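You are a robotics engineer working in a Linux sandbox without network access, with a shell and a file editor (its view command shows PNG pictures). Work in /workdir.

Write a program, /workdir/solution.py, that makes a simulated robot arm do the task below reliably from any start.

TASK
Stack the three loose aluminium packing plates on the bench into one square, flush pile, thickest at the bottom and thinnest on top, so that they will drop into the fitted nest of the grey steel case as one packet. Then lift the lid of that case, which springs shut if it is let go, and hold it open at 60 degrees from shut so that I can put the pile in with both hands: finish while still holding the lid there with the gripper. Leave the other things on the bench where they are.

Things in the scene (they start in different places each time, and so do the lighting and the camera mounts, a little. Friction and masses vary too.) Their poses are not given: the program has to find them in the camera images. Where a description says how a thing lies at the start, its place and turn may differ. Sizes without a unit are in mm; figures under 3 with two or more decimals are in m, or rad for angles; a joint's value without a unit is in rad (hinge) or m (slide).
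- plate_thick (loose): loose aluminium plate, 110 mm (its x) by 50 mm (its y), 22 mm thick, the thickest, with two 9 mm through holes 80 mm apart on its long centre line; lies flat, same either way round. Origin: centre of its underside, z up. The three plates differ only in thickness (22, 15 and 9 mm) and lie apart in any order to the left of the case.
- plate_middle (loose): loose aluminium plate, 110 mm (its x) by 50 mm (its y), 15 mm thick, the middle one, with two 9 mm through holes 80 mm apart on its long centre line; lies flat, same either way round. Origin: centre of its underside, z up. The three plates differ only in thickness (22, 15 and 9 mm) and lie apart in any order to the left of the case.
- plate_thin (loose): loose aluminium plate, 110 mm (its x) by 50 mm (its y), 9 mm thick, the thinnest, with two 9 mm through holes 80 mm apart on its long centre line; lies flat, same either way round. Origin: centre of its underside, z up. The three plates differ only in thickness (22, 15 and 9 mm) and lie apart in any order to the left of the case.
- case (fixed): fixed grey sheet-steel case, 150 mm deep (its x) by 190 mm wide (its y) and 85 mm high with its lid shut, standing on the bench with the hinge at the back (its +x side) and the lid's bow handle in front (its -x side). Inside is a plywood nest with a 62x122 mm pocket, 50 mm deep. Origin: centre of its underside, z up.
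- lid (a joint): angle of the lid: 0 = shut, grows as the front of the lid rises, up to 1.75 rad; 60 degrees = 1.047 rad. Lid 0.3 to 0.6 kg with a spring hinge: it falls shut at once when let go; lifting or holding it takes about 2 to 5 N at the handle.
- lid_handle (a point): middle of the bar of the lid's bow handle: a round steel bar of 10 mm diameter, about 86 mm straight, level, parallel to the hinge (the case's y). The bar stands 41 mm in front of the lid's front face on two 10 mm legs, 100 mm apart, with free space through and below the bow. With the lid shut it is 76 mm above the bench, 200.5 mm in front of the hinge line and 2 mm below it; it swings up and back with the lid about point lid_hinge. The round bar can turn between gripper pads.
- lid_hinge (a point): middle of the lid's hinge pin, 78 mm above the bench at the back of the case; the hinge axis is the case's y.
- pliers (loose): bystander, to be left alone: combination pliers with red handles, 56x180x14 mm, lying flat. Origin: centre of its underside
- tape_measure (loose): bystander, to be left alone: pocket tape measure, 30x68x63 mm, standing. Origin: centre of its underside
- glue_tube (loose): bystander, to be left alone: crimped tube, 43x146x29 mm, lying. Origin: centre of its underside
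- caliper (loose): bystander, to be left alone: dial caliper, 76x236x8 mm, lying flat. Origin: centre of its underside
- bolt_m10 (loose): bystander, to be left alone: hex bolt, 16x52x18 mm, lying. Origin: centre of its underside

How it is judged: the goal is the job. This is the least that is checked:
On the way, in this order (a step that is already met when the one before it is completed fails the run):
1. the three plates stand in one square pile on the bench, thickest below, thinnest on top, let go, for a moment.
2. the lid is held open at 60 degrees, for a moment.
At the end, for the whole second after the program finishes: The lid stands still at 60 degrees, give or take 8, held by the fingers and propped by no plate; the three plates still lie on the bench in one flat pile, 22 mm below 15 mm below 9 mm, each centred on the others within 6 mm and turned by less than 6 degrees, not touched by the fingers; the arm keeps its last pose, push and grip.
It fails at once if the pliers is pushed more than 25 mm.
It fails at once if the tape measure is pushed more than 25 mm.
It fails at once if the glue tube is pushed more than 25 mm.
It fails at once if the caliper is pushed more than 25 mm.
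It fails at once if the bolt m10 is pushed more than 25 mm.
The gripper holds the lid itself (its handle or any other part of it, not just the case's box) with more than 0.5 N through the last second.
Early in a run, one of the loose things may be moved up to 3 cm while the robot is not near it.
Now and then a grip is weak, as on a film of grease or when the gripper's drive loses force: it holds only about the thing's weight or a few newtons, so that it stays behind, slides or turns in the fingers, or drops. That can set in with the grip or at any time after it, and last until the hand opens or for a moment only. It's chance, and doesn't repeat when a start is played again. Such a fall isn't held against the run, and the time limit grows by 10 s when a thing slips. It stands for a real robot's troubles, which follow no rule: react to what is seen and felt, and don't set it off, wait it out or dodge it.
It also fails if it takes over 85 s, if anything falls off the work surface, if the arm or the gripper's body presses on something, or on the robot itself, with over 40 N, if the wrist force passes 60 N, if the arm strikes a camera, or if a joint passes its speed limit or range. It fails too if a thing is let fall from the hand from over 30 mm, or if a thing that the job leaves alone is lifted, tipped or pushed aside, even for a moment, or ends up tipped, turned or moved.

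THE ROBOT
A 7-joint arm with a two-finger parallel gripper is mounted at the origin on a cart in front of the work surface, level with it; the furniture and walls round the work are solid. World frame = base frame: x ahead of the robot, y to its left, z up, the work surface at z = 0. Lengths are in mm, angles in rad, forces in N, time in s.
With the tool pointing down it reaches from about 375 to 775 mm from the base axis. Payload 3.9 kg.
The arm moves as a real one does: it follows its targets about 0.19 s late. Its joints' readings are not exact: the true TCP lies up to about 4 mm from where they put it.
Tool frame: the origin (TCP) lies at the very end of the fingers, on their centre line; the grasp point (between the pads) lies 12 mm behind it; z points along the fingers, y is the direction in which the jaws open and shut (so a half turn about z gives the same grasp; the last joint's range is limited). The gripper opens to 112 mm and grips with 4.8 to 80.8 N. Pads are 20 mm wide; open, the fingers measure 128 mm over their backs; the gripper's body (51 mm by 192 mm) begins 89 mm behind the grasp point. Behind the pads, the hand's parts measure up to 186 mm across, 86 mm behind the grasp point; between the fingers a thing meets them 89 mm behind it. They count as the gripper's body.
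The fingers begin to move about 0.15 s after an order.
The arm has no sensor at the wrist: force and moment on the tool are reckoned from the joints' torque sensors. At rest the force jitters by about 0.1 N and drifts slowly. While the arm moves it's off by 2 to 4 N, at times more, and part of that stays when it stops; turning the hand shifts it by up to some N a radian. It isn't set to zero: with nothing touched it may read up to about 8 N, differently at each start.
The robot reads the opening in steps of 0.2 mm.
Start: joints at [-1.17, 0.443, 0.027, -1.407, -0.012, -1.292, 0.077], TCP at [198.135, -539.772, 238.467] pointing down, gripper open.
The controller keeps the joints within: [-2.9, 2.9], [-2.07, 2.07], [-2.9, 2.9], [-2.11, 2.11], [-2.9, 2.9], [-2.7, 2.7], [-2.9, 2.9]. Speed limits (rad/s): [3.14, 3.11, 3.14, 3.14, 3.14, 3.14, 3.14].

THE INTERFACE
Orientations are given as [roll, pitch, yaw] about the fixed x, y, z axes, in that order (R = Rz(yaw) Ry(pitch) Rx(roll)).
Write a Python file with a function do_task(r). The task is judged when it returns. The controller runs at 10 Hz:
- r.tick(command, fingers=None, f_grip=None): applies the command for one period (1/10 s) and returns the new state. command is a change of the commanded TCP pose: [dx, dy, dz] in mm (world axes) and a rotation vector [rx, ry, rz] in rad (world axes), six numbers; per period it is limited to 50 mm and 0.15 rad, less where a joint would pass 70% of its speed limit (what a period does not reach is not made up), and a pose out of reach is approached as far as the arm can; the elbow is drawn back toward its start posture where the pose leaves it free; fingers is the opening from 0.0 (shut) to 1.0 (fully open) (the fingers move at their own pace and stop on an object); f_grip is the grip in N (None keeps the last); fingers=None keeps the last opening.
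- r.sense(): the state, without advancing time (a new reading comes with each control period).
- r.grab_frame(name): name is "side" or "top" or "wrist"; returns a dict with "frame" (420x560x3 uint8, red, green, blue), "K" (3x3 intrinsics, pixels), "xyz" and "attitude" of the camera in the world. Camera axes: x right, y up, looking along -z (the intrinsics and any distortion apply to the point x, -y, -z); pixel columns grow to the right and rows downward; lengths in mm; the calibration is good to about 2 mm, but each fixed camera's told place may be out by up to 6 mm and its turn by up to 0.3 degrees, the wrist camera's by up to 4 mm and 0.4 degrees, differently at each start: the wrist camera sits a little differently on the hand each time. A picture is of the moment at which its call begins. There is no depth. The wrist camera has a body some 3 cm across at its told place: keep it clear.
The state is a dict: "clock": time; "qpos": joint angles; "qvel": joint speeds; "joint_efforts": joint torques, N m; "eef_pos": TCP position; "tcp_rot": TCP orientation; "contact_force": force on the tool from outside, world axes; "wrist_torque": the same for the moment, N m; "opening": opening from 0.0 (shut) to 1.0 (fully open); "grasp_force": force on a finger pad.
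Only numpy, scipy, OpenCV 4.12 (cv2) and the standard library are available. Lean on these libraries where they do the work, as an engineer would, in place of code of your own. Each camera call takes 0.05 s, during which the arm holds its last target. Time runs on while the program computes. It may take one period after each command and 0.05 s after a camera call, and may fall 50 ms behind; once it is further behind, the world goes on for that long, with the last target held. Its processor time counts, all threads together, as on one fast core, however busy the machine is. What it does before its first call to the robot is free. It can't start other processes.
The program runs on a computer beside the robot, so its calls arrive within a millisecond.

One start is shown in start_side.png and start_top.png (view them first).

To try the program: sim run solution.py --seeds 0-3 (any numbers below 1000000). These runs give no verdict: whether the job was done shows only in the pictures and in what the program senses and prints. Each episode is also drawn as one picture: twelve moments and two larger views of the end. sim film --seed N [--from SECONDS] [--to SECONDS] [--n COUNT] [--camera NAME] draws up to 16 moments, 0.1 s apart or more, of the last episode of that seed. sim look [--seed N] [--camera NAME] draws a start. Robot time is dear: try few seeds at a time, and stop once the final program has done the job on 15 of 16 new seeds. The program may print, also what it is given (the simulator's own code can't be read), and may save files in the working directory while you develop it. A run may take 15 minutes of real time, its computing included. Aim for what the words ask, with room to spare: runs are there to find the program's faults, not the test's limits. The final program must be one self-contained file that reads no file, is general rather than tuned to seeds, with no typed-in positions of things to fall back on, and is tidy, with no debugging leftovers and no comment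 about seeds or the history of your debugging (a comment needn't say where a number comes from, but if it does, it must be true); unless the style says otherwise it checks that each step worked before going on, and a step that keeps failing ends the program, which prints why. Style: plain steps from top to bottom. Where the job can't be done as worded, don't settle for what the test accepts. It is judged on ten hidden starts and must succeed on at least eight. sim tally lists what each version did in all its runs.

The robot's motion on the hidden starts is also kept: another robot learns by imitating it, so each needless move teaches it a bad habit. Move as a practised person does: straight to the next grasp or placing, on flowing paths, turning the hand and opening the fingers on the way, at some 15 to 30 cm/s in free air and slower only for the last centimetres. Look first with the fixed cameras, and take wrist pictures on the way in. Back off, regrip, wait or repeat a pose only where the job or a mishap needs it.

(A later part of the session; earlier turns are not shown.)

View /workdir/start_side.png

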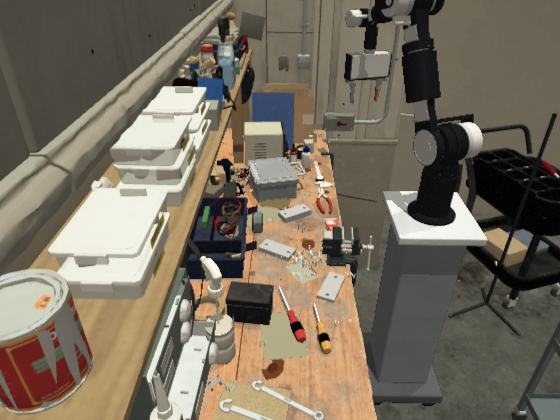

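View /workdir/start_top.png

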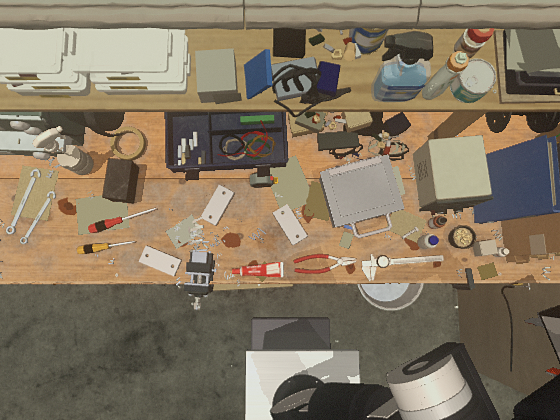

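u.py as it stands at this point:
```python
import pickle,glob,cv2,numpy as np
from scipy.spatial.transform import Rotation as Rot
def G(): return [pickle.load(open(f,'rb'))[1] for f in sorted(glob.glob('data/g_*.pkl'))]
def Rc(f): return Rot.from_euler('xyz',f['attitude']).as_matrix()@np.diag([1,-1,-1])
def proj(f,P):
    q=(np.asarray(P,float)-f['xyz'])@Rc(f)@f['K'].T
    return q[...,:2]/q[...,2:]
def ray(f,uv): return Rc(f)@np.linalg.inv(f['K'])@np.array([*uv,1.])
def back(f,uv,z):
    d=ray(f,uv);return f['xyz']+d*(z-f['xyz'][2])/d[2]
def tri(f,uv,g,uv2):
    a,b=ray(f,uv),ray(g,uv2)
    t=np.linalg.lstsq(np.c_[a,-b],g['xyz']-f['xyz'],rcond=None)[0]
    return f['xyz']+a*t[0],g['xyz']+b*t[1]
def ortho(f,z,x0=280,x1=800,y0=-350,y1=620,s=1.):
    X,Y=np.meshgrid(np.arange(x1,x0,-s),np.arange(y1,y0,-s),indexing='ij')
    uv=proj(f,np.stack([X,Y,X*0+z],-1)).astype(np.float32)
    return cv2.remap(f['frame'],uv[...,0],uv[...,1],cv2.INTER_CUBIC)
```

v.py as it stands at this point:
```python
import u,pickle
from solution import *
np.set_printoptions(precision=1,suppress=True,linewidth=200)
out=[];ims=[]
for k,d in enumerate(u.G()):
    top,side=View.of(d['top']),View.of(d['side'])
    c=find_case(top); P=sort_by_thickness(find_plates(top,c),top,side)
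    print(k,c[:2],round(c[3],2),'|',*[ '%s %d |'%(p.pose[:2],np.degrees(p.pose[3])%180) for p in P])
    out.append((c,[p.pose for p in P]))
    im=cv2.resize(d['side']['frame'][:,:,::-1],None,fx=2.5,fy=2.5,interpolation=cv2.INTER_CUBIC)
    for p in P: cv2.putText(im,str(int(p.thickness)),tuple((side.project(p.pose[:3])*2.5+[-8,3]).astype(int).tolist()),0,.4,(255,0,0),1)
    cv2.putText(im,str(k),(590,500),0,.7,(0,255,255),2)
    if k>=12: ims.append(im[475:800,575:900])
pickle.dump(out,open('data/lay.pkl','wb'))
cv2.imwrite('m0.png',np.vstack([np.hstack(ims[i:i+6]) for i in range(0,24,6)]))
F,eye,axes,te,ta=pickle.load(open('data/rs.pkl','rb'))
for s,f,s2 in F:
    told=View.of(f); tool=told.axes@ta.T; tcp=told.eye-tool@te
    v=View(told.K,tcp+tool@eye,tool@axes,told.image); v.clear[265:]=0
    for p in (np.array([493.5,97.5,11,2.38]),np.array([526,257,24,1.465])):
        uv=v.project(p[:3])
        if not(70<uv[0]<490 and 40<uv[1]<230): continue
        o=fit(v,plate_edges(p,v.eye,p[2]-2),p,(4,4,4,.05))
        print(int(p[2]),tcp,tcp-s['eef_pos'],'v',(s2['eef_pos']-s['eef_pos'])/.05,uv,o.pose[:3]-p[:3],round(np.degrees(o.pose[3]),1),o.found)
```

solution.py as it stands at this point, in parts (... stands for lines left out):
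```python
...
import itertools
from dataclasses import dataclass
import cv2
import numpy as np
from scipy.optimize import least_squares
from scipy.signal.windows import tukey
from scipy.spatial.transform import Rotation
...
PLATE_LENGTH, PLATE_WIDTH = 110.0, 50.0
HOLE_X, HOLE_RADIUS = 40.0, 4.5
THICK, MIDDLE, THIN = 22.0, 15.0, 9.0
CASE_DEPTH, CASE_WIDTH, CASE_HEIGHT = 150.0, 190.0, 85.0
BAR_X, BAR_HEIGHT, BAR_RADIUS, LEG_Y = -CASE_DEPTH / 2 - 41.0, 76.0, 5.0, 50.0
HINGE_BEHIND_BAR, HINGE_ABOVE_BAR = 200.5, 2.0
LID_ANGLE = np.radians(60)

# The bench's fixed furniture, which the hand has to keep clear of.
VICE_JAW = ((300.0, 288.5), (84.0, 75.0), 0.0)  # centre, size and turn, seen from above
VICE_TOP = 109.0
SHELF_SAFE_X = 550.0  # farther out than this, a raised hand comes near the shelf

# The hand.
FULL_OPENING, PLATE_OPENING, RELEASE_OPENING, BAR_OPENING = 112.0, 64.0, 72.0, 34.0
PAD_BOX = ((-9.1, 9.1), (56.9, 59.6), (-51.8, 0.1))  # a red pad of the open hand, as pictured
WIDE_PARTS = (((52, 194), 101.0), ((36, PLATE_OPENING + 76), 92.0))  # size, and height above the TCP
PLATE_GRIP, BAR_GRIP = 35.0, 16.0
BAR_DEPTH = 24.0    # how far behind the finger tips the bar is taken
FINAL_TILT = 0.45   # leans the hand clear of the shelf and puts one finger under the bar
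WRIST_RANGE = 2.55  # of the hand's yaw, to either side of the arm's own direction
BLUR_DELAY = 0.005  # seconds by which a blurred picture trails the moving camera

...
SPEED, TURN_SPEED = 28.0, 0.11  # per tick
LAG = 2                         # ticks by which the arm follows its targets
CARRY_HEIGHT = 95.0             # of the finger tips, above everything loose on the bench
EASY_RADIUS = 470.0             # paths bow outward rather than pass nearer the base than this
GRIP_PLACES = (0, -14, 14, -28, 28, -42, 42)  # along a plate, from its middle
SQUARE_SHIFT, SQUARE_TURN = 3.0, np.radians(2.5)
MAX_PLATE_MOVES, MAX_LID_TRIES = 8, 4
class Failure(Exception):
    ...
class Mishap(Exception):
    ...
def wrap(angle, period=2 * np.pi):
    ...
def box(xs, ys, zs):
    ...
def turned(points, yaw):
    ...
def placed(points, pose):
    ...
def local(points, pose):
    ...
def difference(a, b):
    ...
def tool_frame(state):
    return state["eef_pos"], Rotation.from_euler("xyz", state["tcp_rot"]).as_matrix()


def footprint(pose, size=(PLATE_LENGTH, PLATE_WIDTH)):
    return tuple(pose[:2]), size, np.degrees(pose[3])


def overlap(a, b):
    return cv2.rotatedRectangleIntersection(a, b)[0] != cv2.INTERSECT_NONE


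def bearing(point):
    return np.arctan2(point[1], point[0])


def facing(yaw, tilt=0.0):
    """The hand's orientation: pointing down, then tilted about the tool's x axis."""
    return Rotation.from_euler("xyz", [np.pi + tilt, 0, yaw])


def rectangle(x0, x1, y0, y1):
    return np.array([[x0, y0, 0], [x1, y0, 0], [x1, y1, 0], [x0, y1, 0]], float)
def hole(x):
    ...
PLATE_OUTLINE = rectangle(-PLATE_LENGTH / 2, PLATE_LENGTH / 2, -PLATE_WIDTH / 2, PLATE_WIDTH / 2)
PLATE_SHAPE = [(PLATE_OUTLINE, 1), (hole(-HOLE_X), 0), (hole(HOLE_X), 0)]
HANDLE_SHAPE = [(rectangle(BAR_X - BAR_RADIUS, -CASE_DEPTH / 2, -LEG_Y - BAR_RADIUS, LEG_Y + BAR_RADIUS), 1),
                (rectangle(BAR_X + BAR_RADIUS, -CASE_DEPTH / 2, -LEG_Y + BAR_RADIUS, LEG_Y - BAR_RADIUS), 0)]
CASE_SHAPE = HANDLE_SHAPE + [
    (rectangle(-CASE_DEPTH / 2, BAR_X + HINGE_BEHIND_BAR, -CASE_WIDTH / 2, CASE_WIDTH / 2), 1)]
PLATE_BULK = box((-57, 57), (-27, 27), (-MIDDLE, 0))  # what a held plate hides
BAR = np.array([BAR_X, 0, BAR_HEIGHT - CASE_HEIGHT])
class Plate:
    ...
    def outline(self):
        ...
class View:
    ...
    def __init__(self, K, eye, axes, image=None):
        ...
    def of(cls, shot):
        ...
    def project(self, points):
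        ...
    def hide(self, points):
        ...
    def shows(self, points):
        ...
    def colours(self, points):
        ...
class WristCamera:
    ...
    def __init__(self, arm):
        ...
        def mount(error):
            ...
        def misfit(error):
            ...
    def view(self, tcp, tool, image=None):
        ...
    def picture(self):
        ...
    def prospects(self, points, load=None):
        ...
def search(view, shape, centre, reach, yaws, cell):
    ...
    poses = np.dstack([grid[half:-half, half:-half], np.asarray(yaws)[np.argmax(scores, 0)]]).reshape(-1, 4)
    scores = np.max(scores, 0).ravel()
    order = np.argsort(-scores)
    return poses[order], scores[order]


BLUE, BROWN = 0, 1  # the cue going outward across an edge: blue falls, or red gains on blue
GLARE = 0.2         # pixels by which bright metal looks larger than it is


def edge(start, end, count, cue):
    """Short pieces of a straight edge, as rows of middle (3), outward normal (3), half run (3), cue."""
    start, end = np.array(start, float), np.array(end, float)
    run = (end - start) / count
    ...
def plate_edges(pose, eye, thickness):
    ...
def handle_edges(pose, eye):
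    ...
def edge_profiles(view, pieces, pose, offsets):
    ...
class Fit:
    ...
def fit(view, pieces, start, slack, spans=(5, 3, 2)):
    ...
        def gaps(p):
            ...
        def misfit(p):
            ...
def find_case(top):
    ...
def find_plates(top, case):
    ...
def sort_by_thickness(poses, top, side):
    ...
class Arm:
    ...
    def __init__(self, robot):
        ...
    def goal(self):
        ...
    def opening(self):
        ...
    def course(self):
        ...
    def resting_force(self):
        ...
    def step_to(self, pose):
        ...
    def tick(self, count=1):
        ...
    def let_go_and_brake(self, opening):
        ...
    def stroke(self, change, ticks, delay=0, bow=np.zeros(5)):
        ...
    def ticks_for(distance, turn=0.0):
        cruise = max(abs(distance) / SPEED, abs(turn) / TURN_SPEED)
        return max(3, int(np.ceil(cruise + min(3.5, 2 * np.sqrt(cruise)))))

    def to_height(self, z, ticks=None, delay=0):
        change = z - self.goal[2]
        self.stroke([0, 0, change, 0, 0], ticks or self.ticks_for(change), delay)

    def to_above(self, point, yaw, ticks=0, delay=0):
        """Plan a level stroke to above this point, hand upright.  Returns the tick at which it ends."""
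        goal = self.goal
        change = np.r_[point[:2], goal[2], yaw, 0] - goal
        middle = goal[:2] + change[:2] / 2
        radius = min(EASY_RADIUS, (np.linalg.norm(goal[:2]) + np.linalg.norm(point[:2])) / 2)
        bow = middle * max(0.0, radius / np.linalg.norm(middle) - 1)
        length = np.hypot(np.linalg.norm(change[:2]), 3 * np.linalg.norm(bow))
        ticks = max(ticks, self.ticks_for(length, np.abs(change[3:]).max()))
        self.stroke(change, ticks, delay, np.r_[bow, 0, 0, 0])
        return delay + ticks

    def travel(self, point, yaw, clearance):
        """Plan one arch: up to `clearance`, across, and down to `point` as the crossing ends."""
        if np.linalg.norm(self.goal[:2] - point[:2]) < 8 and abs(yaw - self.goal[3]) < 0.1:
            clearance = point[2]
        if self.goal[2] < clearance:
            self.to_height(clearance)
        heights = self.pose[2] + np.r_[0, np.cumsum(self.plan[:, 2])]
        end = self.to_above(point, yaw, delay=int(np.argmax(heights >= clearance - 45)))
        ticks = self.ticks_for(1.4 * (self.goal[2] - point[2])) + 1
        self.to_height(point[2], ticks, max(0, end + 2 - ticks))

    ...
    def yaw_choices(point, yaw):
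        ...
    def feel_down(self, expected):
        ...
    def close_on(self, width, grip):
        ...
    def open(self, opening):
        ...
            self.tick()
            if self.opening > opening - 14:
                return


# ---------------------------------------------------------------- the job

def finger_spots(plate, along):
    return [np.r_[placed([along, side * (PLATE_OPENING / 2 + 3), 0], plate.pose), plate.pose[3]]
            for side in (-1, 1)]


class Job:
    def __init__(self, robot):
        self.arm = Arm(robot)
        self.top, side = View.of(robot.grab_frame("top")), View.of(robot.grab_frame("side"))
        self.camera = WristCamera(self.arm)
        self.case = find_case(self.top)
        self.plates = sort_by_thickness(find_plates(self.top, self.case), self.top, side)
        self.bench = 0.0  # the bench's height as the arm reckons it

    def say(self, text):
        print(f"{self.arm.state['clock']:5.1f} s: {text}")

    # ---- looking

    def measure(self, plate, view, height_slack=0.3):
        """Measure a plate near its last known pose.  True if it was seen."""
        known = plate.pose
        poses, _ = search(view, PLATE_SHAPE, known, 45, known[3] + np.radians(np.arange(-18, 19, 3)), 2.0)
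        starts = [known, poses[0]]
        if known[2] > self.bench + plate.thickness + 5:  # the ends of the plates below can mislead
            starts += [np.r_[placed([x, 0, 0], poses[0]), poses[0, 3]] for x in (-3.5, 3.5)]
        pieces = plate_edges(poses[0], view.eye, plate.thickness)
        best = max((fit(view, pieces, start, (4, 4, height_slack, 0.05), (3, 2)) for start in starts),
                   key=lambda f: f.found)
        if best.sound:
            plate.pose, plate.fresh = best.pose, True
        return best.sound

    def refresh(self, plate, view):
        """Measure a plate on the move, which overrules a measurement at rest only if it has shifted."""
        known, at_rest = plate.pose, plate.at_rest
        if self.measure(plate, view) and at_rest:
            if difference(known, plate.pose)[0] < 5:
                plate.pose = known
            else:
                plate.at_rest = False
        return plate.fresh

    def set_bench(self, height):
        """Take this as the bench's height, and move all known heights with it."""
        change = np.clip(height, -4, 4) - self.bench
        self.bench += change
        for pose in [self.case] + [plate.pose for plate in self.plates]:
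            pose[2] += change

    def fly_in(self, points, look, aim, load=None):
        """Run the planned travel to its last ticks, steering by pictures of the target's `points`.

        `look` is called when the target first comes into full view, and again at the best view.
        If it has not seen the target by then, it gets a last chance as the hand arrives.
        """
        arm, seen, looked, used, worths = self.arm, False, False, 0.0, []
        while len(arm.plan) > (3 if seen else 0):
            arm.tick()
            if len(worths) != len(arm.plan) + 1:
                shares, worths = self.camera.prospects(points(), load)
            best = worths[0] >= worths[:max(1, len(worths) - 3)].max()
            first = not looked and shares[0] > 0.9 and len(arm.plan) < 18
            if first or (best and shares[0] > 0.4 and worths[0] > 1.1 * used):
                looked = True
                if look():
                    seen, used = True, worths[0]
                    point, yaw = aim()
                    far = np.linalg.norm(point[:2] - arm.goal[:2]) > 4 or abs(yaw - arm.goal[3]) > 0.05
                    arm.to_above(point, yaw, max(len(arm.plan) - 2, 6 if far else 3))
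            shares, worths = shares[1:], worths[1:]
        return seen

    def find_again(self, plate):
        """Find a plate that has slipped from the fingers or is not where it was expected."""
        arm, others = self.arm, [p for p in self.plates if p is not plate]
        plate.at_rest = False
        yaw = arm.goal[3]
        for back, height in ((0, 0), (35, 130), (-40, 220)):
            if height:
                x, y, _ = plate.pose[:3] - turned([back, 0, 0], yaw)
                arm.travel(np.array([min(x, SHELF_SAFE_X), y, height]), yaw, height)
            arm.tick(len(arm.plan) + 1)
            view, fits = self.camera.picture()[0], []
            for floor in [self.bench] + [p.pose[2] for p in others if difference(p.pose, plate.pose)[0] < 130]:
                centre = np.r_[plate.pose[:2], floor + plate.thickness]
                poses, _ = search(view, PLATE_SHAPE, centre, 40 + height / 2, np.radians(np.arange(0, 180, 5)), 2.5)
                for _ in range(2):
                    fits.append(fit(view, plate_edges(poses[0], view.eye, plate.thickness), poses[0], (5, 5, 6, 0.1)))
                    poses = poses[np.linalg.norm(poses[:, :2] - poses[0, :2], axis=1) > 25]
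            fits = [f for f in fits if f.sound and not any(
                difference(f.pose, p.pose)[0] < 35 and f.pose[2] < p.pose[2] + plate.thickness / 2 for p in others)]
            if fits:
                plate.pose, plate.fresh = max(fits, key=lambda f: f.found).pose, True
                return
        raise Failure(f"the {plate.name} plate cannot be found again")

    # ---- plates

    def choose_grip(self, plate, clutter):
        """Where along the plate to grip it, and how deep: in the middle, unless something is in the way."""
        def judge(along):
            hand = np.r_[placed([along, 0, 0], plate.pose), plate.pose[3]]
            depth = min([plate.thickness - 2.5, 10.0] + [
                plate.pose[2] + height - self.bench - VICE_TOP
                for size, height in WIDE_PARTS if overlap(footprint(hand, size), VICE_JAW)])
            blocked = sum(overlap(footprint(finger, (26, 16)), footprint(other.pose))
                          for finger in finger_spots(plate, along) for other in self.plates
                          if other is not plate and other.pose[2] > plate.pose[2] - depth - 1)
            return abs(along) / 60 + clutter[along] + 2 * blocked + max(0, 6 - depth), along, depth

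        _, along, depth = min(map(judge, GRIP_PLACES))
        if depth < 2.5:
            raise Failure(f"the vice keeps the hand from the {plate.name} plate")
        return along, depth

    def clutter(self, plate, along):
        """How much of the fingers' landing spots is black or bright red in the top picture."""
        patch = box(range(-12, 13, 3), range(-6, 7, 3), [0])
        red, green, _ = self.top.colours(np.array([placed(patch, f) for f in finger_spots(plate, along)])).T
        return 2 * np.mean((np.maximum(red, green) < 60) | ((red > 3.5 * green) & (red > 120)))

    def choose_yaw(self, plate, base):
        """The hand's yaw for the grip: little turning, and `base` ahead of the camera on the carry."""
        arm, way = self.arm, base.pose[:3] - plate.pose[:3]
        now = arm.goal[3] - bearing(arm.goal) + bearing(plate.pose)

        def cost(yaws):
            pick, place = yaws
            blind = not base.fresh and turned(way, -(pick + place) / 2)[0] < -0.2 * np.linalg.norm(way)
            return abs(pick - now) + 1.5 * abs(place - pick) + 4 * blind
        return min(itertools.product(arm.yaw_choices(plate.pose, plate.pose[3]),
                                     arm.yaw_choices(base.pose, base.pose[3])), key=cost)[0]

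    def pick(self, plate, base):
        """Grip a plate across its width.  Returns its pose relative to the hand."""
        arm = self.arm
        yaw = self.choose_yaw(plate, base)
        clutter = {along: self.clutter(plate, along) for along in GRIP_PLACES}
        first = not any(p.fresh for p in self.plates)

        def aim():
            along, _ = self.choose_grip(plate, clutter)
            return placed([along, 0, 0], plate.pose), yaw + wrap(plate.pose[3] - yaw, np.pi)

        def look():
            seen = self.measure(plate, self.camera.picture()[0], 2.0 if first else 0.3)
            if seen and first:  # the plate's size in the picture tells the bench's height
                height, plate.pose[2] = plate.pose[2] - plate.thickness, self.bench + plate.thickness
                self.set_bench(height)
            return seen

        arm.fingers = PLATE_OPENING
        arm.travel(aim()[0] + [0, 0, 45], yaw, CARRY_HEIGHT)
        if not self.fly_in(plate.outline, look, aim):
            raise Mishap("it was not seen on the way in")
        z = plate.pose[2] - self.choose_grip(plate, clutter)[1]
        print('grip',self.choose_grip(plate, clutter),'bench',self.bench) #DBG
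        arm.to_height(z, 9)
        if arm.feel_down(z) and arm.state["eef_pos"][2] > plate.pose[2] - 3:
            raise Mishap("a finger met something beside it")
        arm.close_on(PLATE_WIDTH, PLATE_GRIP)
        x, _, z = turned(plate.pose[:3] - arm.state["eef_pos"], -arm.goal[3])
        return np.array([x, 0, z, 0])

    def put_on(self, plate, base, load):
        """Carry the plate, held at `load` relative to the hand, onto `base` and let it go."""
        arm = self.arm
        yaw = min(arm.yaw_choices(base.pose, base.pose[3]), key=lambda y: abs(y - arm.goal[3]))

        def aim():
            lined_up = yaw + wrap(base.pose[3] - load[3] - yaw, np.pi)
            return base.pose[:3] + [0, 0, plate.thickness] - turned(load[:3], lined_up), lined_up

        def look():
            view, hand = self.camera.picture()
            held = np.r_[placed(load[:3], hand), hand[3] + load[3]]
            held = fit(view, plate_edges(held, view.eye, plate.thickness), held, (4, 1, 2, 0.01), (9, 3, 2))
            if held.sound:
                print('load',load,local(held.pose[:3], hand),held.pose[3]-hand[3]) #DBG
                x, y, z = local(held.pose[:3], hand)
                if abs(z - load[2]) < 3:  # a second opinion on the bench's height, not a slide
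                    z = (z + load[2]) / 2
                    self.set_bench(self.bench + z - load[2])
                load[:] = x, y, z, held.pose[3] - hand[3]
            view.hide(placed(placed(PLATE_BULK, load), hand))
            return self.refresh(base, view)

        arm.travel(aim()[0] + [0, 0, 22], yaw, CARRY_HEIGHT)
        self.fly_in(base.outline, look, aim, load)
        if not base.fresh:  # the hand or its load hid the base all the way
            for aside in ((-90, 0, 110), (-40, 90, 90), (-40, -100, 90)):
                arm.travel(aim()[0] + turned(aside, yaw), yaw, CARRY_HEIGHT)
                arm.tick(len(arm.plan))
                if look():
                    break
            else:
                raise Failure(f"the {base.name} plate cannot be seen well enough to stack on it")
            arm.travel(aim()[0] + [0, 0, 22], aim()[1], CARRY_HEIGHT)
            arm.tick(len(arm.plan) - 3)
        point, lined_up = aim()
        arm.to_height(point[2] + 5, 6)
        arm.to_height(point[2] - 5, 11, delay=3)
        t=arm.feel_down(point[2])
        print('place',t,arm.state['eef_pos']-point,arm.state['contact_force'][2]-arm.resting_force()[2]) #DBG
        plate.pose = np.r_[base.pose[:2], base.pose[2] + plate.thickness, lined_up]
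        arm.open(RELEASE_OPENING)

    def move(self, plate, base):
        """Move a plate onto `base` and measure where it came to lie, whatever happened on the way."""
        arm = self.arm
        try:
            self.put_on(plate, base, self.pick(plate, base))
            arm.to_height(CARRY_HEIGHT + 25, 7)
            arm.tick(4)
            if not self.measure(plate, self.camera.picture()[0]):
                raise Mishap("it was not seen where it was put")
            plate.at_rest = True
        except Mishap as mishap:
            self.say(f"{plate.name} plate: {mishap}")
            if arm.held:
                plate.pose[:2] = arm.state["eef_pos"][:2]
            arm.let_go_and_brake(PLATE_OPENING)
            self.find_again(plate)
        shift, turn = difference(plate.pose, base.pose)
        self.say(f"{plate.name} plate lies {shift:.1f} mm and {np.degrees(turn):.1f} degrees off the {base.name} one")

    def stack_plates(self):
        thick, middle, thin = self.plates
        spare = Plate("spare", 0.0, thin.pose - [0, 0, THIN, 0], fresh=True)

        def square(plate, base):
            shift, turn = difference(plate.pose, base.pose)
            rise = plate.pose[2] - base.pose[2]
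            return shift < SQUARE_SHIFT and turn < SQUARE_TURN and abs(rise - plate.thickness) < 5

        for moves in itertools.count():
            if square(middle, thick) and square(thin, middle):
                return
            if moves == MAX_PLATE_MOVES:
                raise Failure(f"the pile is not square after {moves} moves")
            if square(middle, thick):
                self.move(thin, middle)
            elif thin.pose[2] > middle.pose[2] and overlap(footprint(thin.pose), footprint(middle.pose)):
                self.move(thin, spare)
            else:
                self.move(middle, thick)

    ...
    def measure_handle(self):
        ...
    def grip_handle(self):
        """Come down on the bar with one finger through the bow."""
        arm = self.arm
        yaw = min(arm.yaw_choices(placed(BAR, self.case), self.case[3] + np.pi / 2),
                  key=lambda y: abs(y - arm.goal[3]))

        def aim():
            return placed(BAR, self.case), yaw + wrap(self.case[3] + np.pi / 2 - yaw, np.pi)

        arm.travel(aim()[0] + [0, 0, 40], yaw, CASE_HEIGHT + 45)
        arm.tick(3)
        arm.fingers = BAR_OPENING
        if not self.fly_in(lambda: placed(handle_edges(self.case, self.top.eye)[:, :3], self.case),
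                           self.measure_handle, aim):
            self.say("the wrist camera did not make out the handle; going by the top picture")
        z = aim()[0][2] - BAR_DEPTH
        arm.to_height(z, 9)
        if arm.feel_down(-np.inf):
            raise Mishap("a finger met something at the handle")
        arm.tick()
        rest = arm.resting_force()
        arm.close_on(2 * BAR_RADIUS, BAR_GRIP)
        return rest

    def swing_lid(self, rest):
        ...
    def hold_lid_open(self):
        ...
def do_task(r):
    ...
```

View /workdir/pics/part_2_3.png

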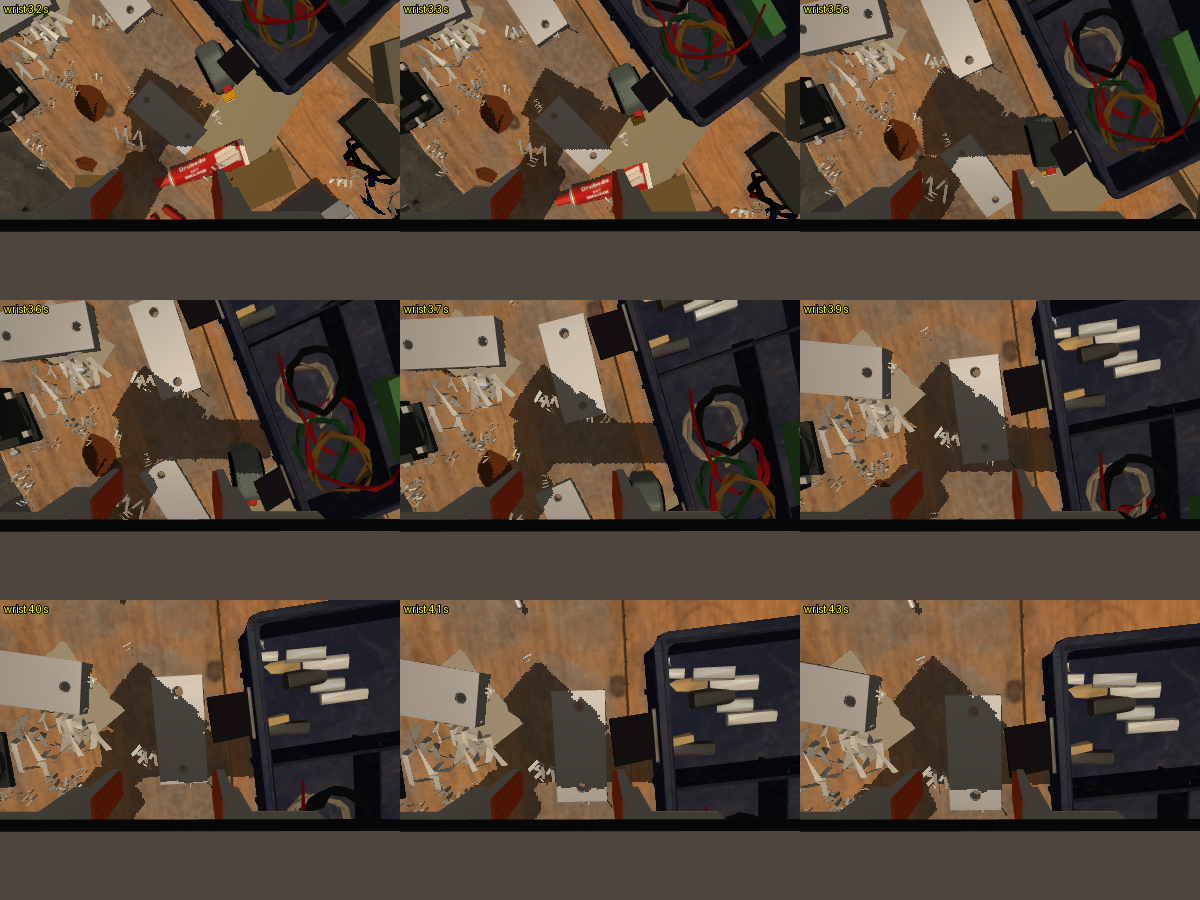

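```bash
cd /workdir; cat > v.py <<'E'
from u import *
import solution as S
g=G()
def grid(o,x1,y1,s):
    o=o[:,:,::-1].astype(np.uint8).copy()
    for x in range(400,x1,20): cv2.line(o,(0,int((x1-x)/s)),(3000,int((x1-x)/s)),(0,160,0)); cv2.putText(o,str(x),(0,int((x1-x)/s)),0,.4,(255,255,0),1)
    for y in range(0,y1,20): cv2.line(o,(int((y1-y)/s),0),(int((y1-y)/s),3000),(0,160,0)); cv2.putText(o,str(y),(int((y1-y)/s),12),0,.35,(255,255,0),1)
    return o
rows=[]
gam=lambda a:255*(a/255.)**.6
for z in (70,):
  for c in ('top','side'):
    rows.append(grid(gam(np.mean([ortho(d[c],z,530,720,20,600,.32) for d in g],0)),720,600,.32))
cv2.imwrite('m0.png',np.vstack(rows))
log,fr=pickle.load(open('data/ex.pkl','rb'))
F=pickle.load(open('data/rs.pkl','rb'));eye,axes,te,ta=F[1:]
def fix(f):
    t=S.View.of(f);tool=t.axes@ta.T;tcp=t.eye-tool@te
    return dict(f,xyz=tcp+tool@eye,attitude=Rot.from_matrix(tool@axes*[1,-1,-1]).as_euler('xyz'))
fs=[fix(fr[20][1]),fix(F[0][-1][1]),fix(fr[30][1])]
cv2.imwrite('m1.png',np.vstack([np.hstack([grid(gam(ortho(f,z,590,690,240,380,.3)),690,380,.3) for f in fs]) for z in (55,65,75)]))
im=np.hstack([cv2.resize(d['side']['frame'][20:130,325:415,::-1],None,fx=7,fy=7,interpolation=cv2.INTER_CUBIC) for d in g[:2]]);cv2.imwrite('m2.png',im)
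E
python3 v.py
```

View /workdir/m0.png

View /workdir/m1.png

View /workdir/m2.png

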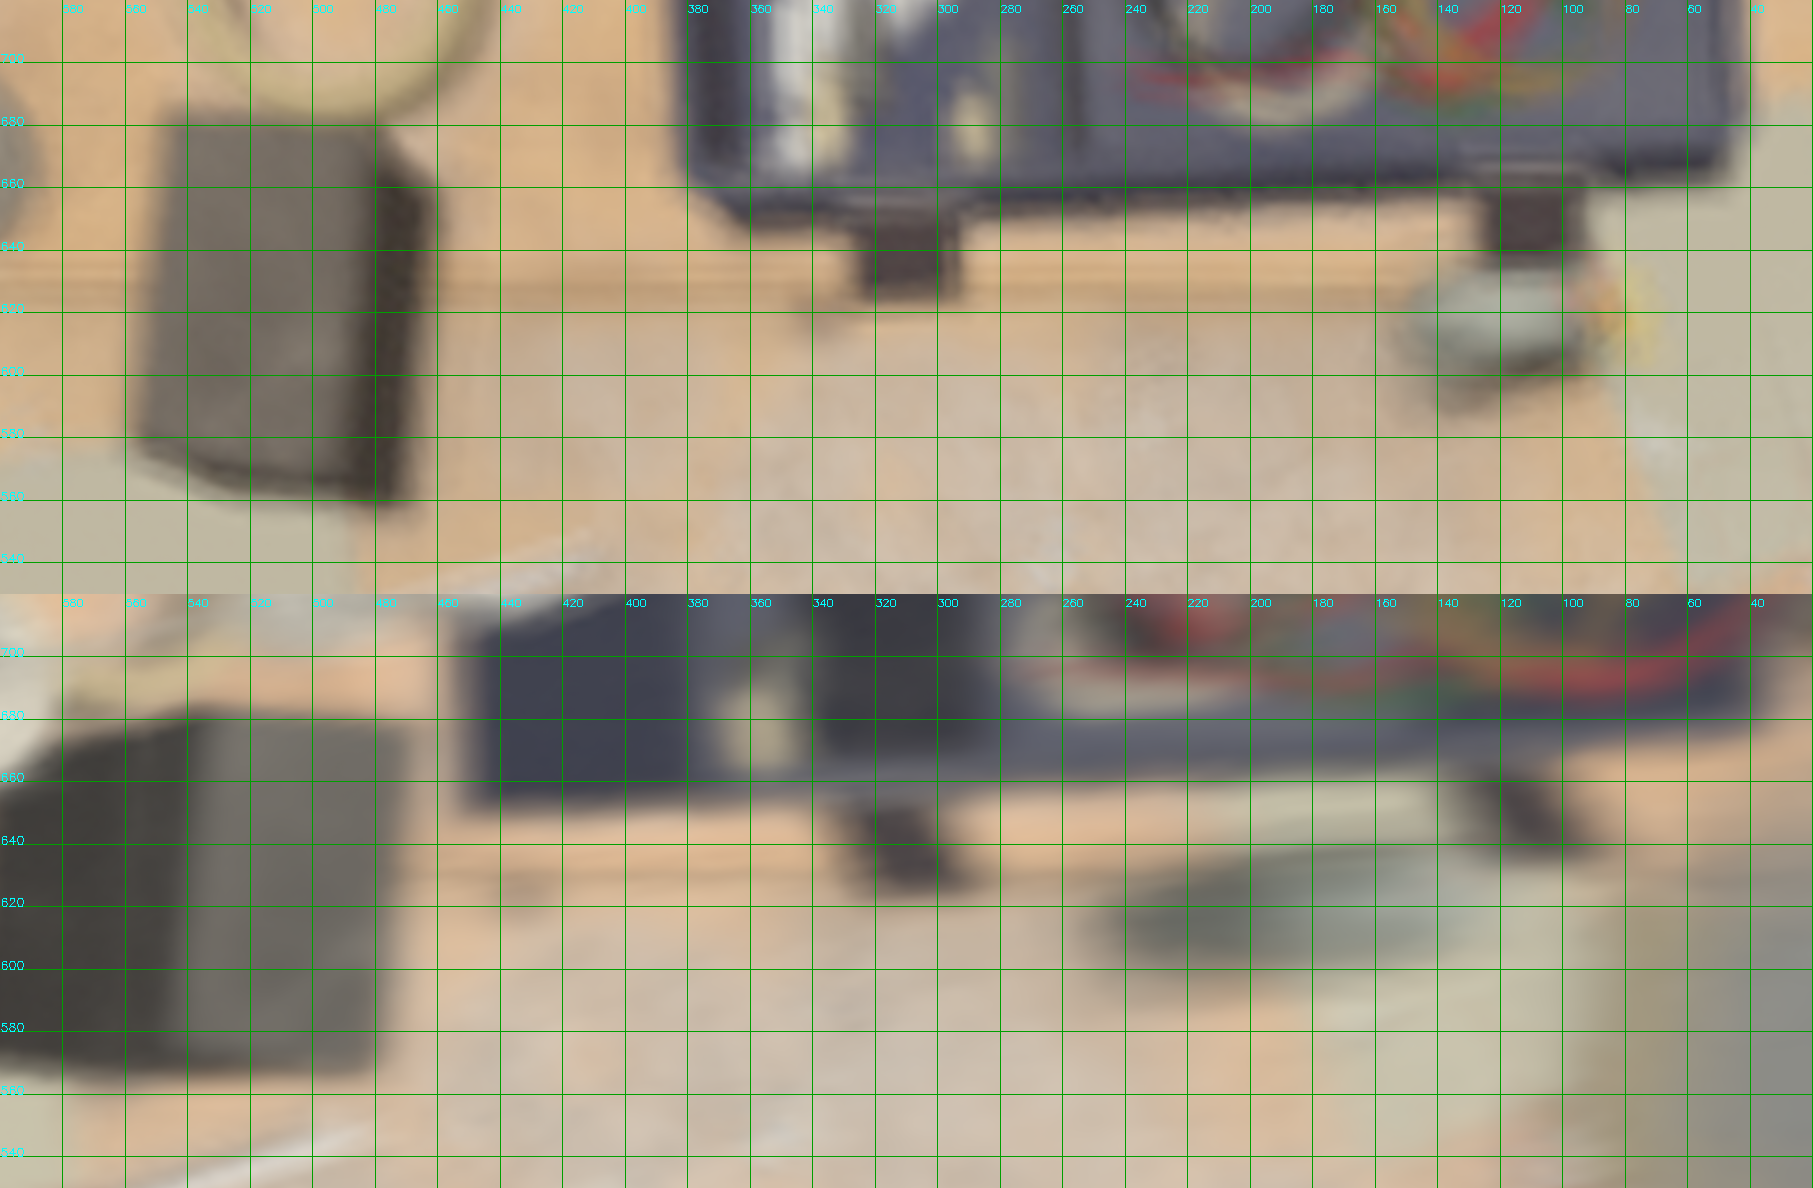

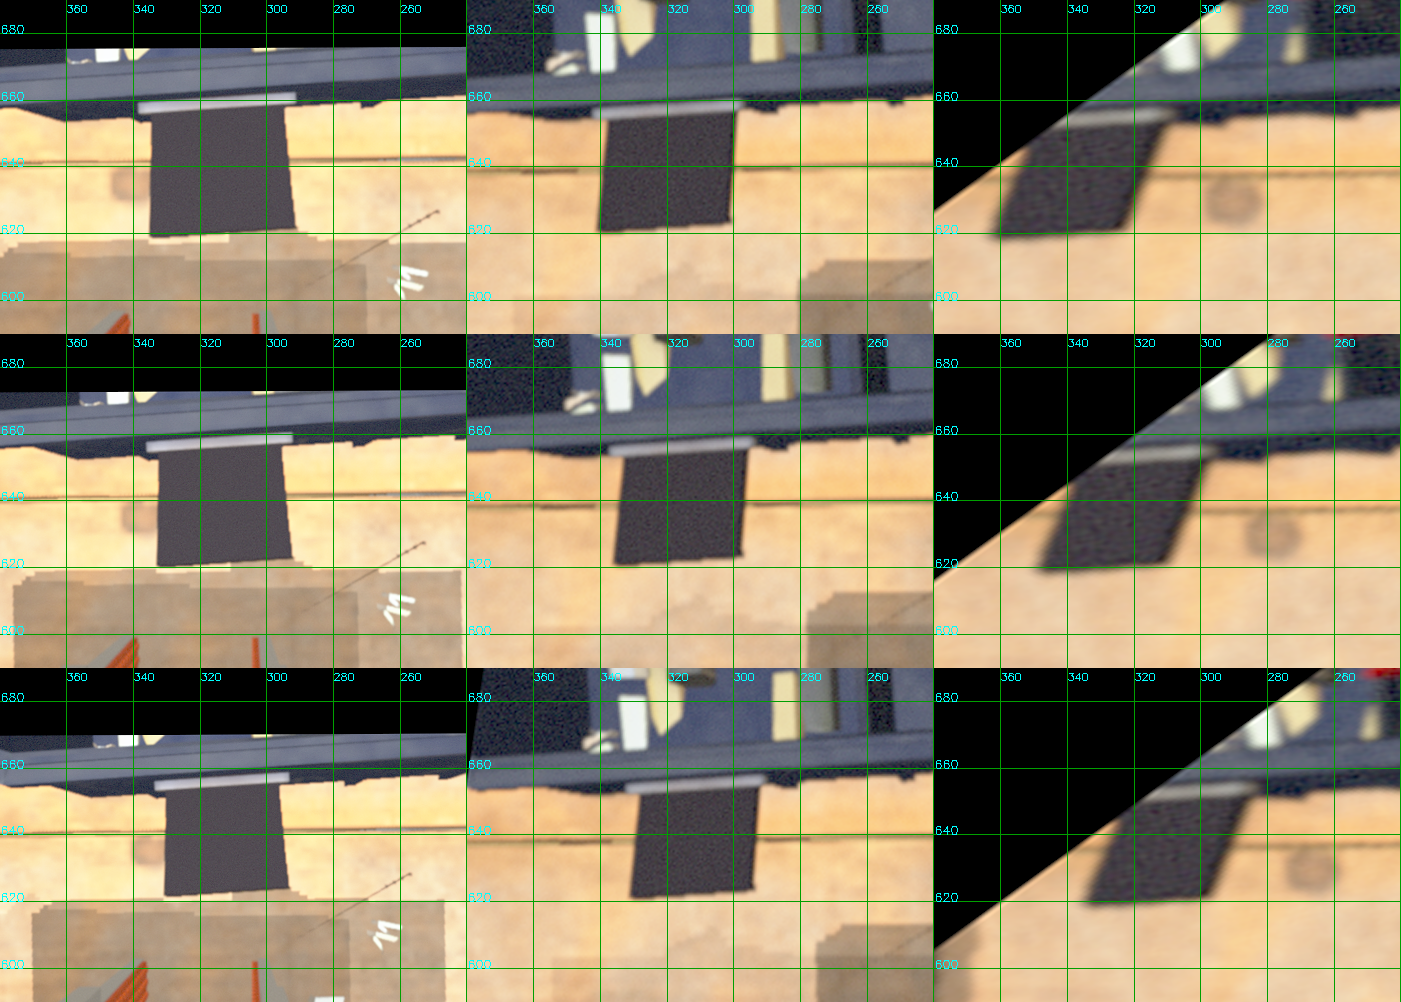

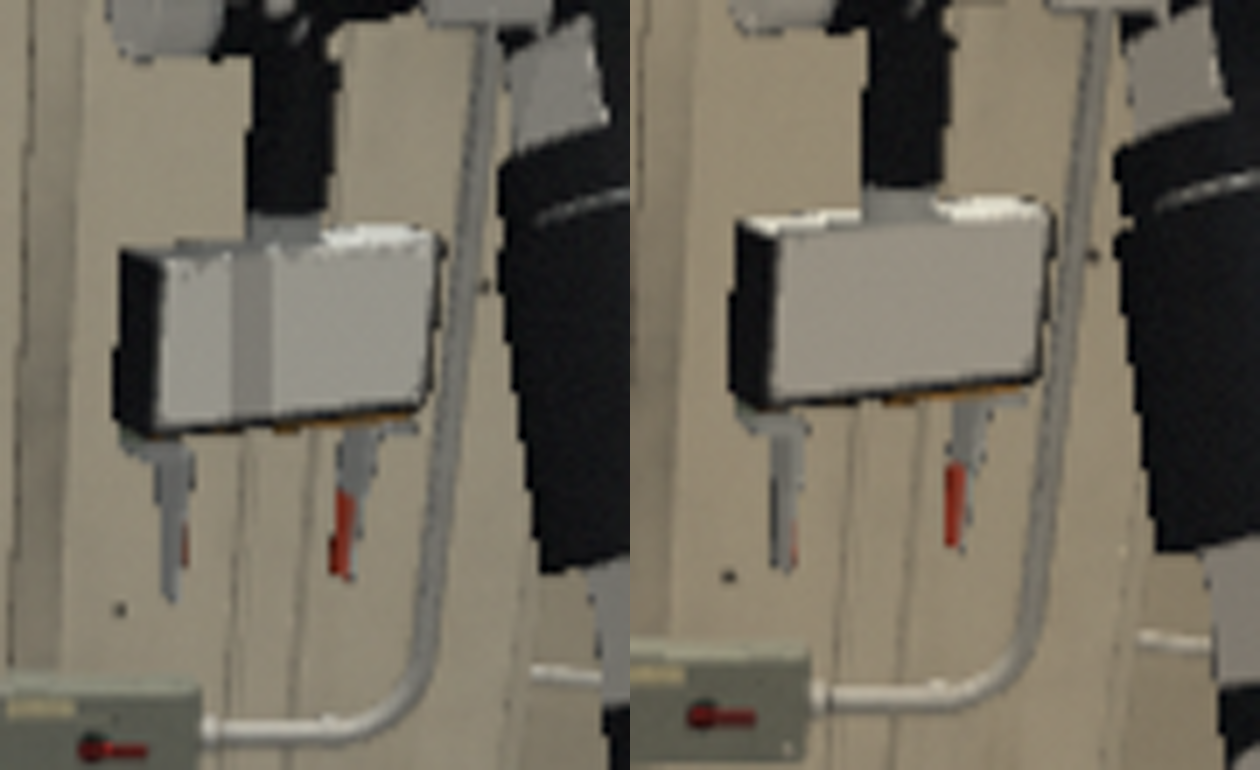

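```bash
cd /workdir; python3 - <<'E'
exec(open('ed.py').read())
between("# The bench's fixed furniture","SHELF_SAFE_X",'''# The bench's fixed furniture, to be kept clear of: (centre, size, turn in degrees), height.
OVERHANGS = [(((300, 288.5), (84, 75), 0), 109.0),  # the vice's front jaw
             (((640, 312), (46, 44), 0), 80.0),     # the toolbox's latches
             (((652, 111), (46, 44), 0), 80.0)]
FURNITURE = OVERHANGS + [(((737, 215), (160, 350), 2.5), 83.0),  # the toolbox
                         (((622, 514), (120, 80), -5), 78.0)]    # the black box
''')
rep("(-51.8, 0.1))","(-50.5, 1.4))")
rep("GLARE = 0.2 ","GLARE = 0.3 ")
rep("WIDE_PARTS = (","FINGERS_SIZE = (26, 96)  # both fingers round a plate, seen from above\nWIDE_PARTS = (")
rep('''def overlap(a, b):
    return cv2.rotatedRectangleIntersection(a, b)[0] != cv2.INTERSECT_NONE
''','''def overlap(a, b):
    """The area that two footprints share."""
    return cv2.intersectConvexConvex(cv2.boxPoints(a), cv2.boxPoints(b))[0]


def lined_up(pose, yaw, along=0.0):
    """The hand's pose `along` a plate from its middle, lined up with it nearest to `yaw`."""
    yaw += wrap(pose[3] - yaw, np.pi)
    return np.r_[pose[:3] + turned([along, 0, 0], yaw), yaw]
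''')
between("def finger_spots(","class Job",'''def finger_spots(hand):
    return [np.r_[placed([0, side * (PLATE_OPENING / 2 + 3), 0], hand), hand[3]] for side in (-1, 1)]


def way_out(pose):
    """The level shift that takes a plate at this pose out from under any overhang."""
    for shift in (0, 15, -15, 30, -30, 45, -45):
        outline = footprint(pose + [shift, 0, 0, 0], (PLATE_LENGTH + 6, PLATE_WIDTH + 6))
        if not any(overlap(outline, overhang) for overhang, _ in OVERHANGS):
            break
    return np.array([shift, 0.0, 0.0])


''')
rep("        self.bench = 0.0","        self.obstacles = FURNITURE + [(footprint(self.case, (CASE_DEPTH + 10, CASE_WIDTH + 10)), CASE_HEIGHT)]\n        self.bench = 0.0")
rep("    # ---- plates\n",'''    # ---- moving about

    def headroom(self, start, end):
        """The height at which the fingers and a plate in them clear the obstacles along a line."""
        line = np.linspace(start[:2], end[:2], 20)
        return max([top + 15 for outline, top in self.obstacles
                    if any(cv2.pointPolygonTest(cv2.boxPoints(outline), tuple(p), True) > -65 for p in line)],
                   default=0.0)

    def approach(self, point, yaw, hover):
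        """Plan the travel to `hover` above a point, or higher if an obstacle stands near it."""
        z = max(point[2] + hover, self.headroom(point, point))
        self.arm.travel(np.r_[point[:2], z], yaw, max(CARRY_HEIGHT, z, self.headroom(self.arm.goal, point)))

    # ---- plates
''')
rep("clearance = point[2]\n","clearance = point[2]\n")
rep('''    def to_above(self''','''    def lower_to(self, z):
        """Plan the last, slower descent to this height.  Returns the ticks it takes."""
        ticks = 5 + int(abs(self.goal[2] - z) / 13)
        self.to_height(z, ticks)
        return ticks

    def to_above(self''')
between("    def choose_grip(","    def choose_yaw",'''    def choose_grip(self, plate, base, yaws, clutter):
        """The hand's pose for the grip: at the plate's middle, unless something is in the way."""
        def judge(along):
            hand, at_base = lined_up(plate.pose, yaws[0], along), lined_up(base.pose, yaws[1], along)
            depth = min([plate.thickness - 2.5, 10.0] + [
                plate.pose[2] - self.bench + height - top for size, height in WIDE_PARTS
                for outline, top in self.obstacles if overlap(footprint(hand, size), outline)])
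            area = sum(overlap(footprint(pose, FINGERS_SIZE), outline)
                       for pose in (hand, at_base) for outline, _ in self.obstacles)
            area += sum(overlap(footprint(finger, (26, 16)), footprint(other.pose))
                        for finger in finger_spots(hand) for other in self.plates
                        if other is not plate and other.pose[2] > plate.pose[2] - depth - 1)
            return abs(along) / 60 + clutter[along] + area / 20 + max(0, 6 - depth), depth, hand

        _, depth, hand = min(map(judge, GRIP_PLACES), key=lambda verdict: verdict[0])
        if depth < 2.5:
            raise Failure(f"the vice keeps the hand from the {plate.name} plate")
        return hand - [0, 0, depth, 0]

    def clutter(self, hand):
        """How much of the fingers' landing spots is black or bright red in the top picture."""
        patch = box(range(-12, 13, 3), range(-6, 7, 3), [0])
        red, green, _ = self.top.colours(np.array([placed(patch, f) for f in finger_spots(hand)])).T
        return 2 * np.mean((np.maximum(red, green) < 60) | ((red > 3.5 * green) & (red > 120)))

''')
rep("def choose_yaw(","def choose_yaws(");rep("The hand's yaw for the grip: little turning, and `base` ahead of the camera on the carry.","The hand's yaws at `plate` and `base`: little turning, and `base` in view on the carry.")
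rep("key=cost)[0]","key=cost)")
between("        yaw = self.choose_yaw(","        def look():",'''        yaws = self.choose_yaws(plate, base)
        clutter = {along: self.clutter(lined_up(plate.pose, yaws[0], along)) for along in GRIP_PLACES}
        first = not any(p.fresh for p in self.plates)

        def aim():
            hand = self.choose_grip(plate, base, yaws, clutter)
            return hand[:3], hand[3]

''')
rep("arm.travel(aim()[0] + [0, 0, 45], yaw, CARRY_HEIGHT)","self.approach(*aim(), hover=53)")
between("        z = plate.pose[2] - self.choose_grip","        if arm.feel_down(z) and",'''        z = aim()[0][2]
        print('grip',local(aim()[0],plate.pose),'bench',self.bench) #DBG
        arm.lower_to(z)
''')
between('''            lined_up = yaw + wrap(base.pose[3] - load[3]''',"        def look",'''            square = lined_up(base.pose, yaw)[3] - load[3]
            return base.pose[:3] + [0, 0, plate.thickness] - turned(load[:3], square), square

        def aim_beside():
            return aim()[0] + way_out(base.pose), aim()[1]

''')
between("        arm.travel(aim()[0] + [0, 0, 22], yaw, CARRY_HEIGHT)\n        self.fly_in","        t=arm.feel_down",'''        if way_out(plate.pose).any():
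            arm.to_height(arm.goal[2] + 25, 4)
            arm.tick(arm.to_above(arm.goal[:3] + way_out(plate.pose), arm.goal[3], 5, delay=2) - 2)
        self.approach(*aim_beside(), hover=22)
        self.fly_in(base.outline, look, aim_beside, load)
        if not base.fresh:  # the hand or its load hid the base all the way
            for aside in ((-90, 0, 0), (-40, 90, 0), (-40, -100, 0)):
                self.approach(aim()[0] + turned(aside, yaw), yaw, hover=100)
                arm.tick(len(arm.plan))
                if look():
                    break
            else:
                raise Failure(f"the {base.name} plate cannot be seen well enough to stack on it")
            self.approach(*aim_beside(), hover=22)
            arm.tick(len(arm.plan) - 3)
        point, square = aim()
        ticks = arm.lower_to(point[2] + 5)
        if way_out(base.pose).any():
            ticks = arm.to_above(point, square, 6, delay=ticks - 3) + 2
        arm.to_height(point[2] - 5, 11, delay=ticks - 3)
''')
rep("plate.thickness, lined_up]","plate.thickness, square]")
rep("arm.to_height(CARRY_HEIGHT + 25, 7)","arm.to_height(CARRY_HEIGHT + 25, 7)")
rep("arm.travel(aim()[0] + [0, 0, 40], yaw, CASE_HEIGHT + 45)","arm.travel(aim()[0] + [0, 0, 40], yaw, CASE_HEIGHT + 45)")
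rep('''        z = aim()[0][2] - BAR_DEPTH
        arm.to_height(z, 9)
''','''        arm.lower_to(aim()[0][2] - BAR_DEPTH)
''')
rep("def square(plate, base)","def is_square(plate, base)")
s=s.replace("if square(middle, thick) and square(thin","if is_square(middle, thick) and is_square(thin").replace("if square(middle","if is_square(middle")
save()
E
cat solution.py hook.py > dev.py; sim run dev.py --seeds 3,30,18,23 | grep -v drawn
```

```text
seed 3: ran (25.52 s, 0.17 s of it while the program computed)
  peaks (forces smoothed over 0.04 s; joint_speed as a share of its limit): {'wrist_N': 28.56, 'joint_speed': 0.27}
  printed:
    grip [-28.  -0. -10.] bench 1.6938032577609334
    load [29.03  0.   10.12  0.  ] [30.41 -0.89  8.61] -0.014588032605939327
    place True [-1.11 -1.47 -0.07] 13.63297106905555
     10.0 s: middle plate lies 0.6 mm and 0.0 degrees off the thick one
    grip [ 0.   0.  -6.5] bench 0.9389796354070512
    load [0.45 0.   5.65 0.  ] [-0.2   0.29  3.69] -0.0068112923752821075
    place True [-0.08 -0.57 -0.06] 14.006236213854894
     16.9 s: thin plate lies 0.3 mm and 0.0 degrees off the middle one
     24.1 s: the pile is made and the lid is held open
    data/r_85710.pkl
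seed 30: ran (23.56 s, 0.16 s of it while the program computed)
  peaks (forces smoothed over 0.04 s; joint_speed as a share of its limit): {'wrist_N': 24.05, 'joint_speed': 0.48}
  printed:
    grip [  0.   0. -10.] bench -1.0512027320826594
    load [1.25 0.   9.6  0.  ] [ 1.11 -0.44 10.41] 0.002378664297692422
    load [ 1.11 -0.44 10.    0.  ] [ 1.09 -0.54 11.09] 0.003292613876758721
    place True [ 0.56 -0.71 -0.13] 17.818110180892372
      9.3 s: middle plate lies 0.7 mm and 0.2 degrees off the thick one
    grip [ 0.   0.  -6.5] bench -0.10036297707212682
    load [-0.03  0.    5.47  0.  ] [ 0.06 -0.28  4.95] -0.0010810314414267663
    place True [-0.12  0.12 -0.54] 15.510119846149774
     15.7 s: thin plate lies 0.5 mm and 0.1 degrees off the middle one
     22.2 s: the pile is made and the lid is held open
    data/r_91741.pkl
seed 18: ran (25.57 s, 0.22 s of it while the program computed)
  peaks (forces smoothed over 0.04 s; joint_speed as a share of its limit): {'wrist_N': 45.54, 'joint_speed': 0.44}
  printed:
    grip [  0.   0. -10.] bench 1.1116279872134882
    load [ 0.58  0.   10.03  0.  ] [0.04 0.08 8.72] -0.0037926329915269896
    place False [-0.09 -0.66 -3.58] -0.10575837536965382
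      9.6 s: middle plate lies 0.8 mm and 0.0 degrees off the thick one
    grip [ 0.   0.  -6.5] bench 0.46019539767645234
    load [0.06 0.   6.25 0.  ] [-0.32 -0.55  4.9 ] 0.005102951347017881
    place True [ 0.11 -0.29  0.04] 15.491035893536466
     17.1 s: thin plate lies 0.8 mm and 0.1 degrees off the middle one
     24.2 s: the pile is made and the lid is held open
    data/r_80094.pkl
seed 23: ran (49.08 s, 0.23 s of it while the program computed)
  peaks (forces smoothed over 0.04 s; joint_speed as a share of its limit): {'wrist_N': 29.96, 'joint_speed': 0.39}
  printed:
    grip [  0.   0. -10.] bench 0.6997203349619596
    load [1.26 0.   9.8  0.  ] [ 1.77 -0.61  8.26] 0.005721820659066568
    load [ 1.77 -0.61  9.03  0.01] [ 1.69 -0.23  7.93] 0.0021551229938001626
    place True [ 0.49 -0.99  0.01] 17.056792118674704
     12.2 s: middle plate: it was not seen where it was put
     12.6 s: middle plate lies 0.9 mm and 0.2 degrees off the thick one
    grip [ 0.   0.  -6.5] bench -0.6198861663188406
    load [1.5  0.   6.13 0.  ] [ 2.23 -0.36  6.  ] -0.0001140883587412711
    place True [-1.35 -1.84 -0.68] 17.404520301266853
     20.2 s: thin plate lies 3.8 mm and 0.4 degrees off the middle one
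    grip [ 0.   0.  -6.5] bench -0.6835077342168345
    place True [ 0.98  0.2  -0.21] 19.621243054076903
     25.8 s: thin plate lies 4.2 mm and 0.2 degrees off the spare one
    grip [  0.   0. -10.] bench -0.6835077342168345
    place True [ 0.31 -0.12  0.81] 20.08190795111508
     30.9 s: middle plate lies 3.2 mm and 0.2 degrees off the thick one
    grip [  0.   0. -10.] bench -0.6835077342168345
    place True [ 0.25 -0.2   0.47] 19.03694195534632
     35.0 s: middle plate lies 3.1 mm and 0.0 degrees off the thick one
    grip [  0.   0. -10.] bench -0.6835077342168345
    place True [ 0.33 -0.3   0.42] 20.118364040959573
     39.4 s: middle plate lies 3.2 mm and 0.0 degrees off the thick one
    grip [  0.   0. -10.] bench -0.6835077342168345
    place True [ 0.18 -0.06  0.45] 16.713416061555797
     43.5 s: middle plate lies 3.1 mm and 0.1 degrees off the thick one
    grip [  0.   0. -10.] bench -0.6835077342168345
    place True [ 0.21 -0.1   0.41] 19.620411436328872
     47.6 s: middle plate lies 3.1 mm and 0.0 degrees off the thick one
    Stopped: the pile is not square after 8 moves
    data/r_92773.pkl
4 run
```

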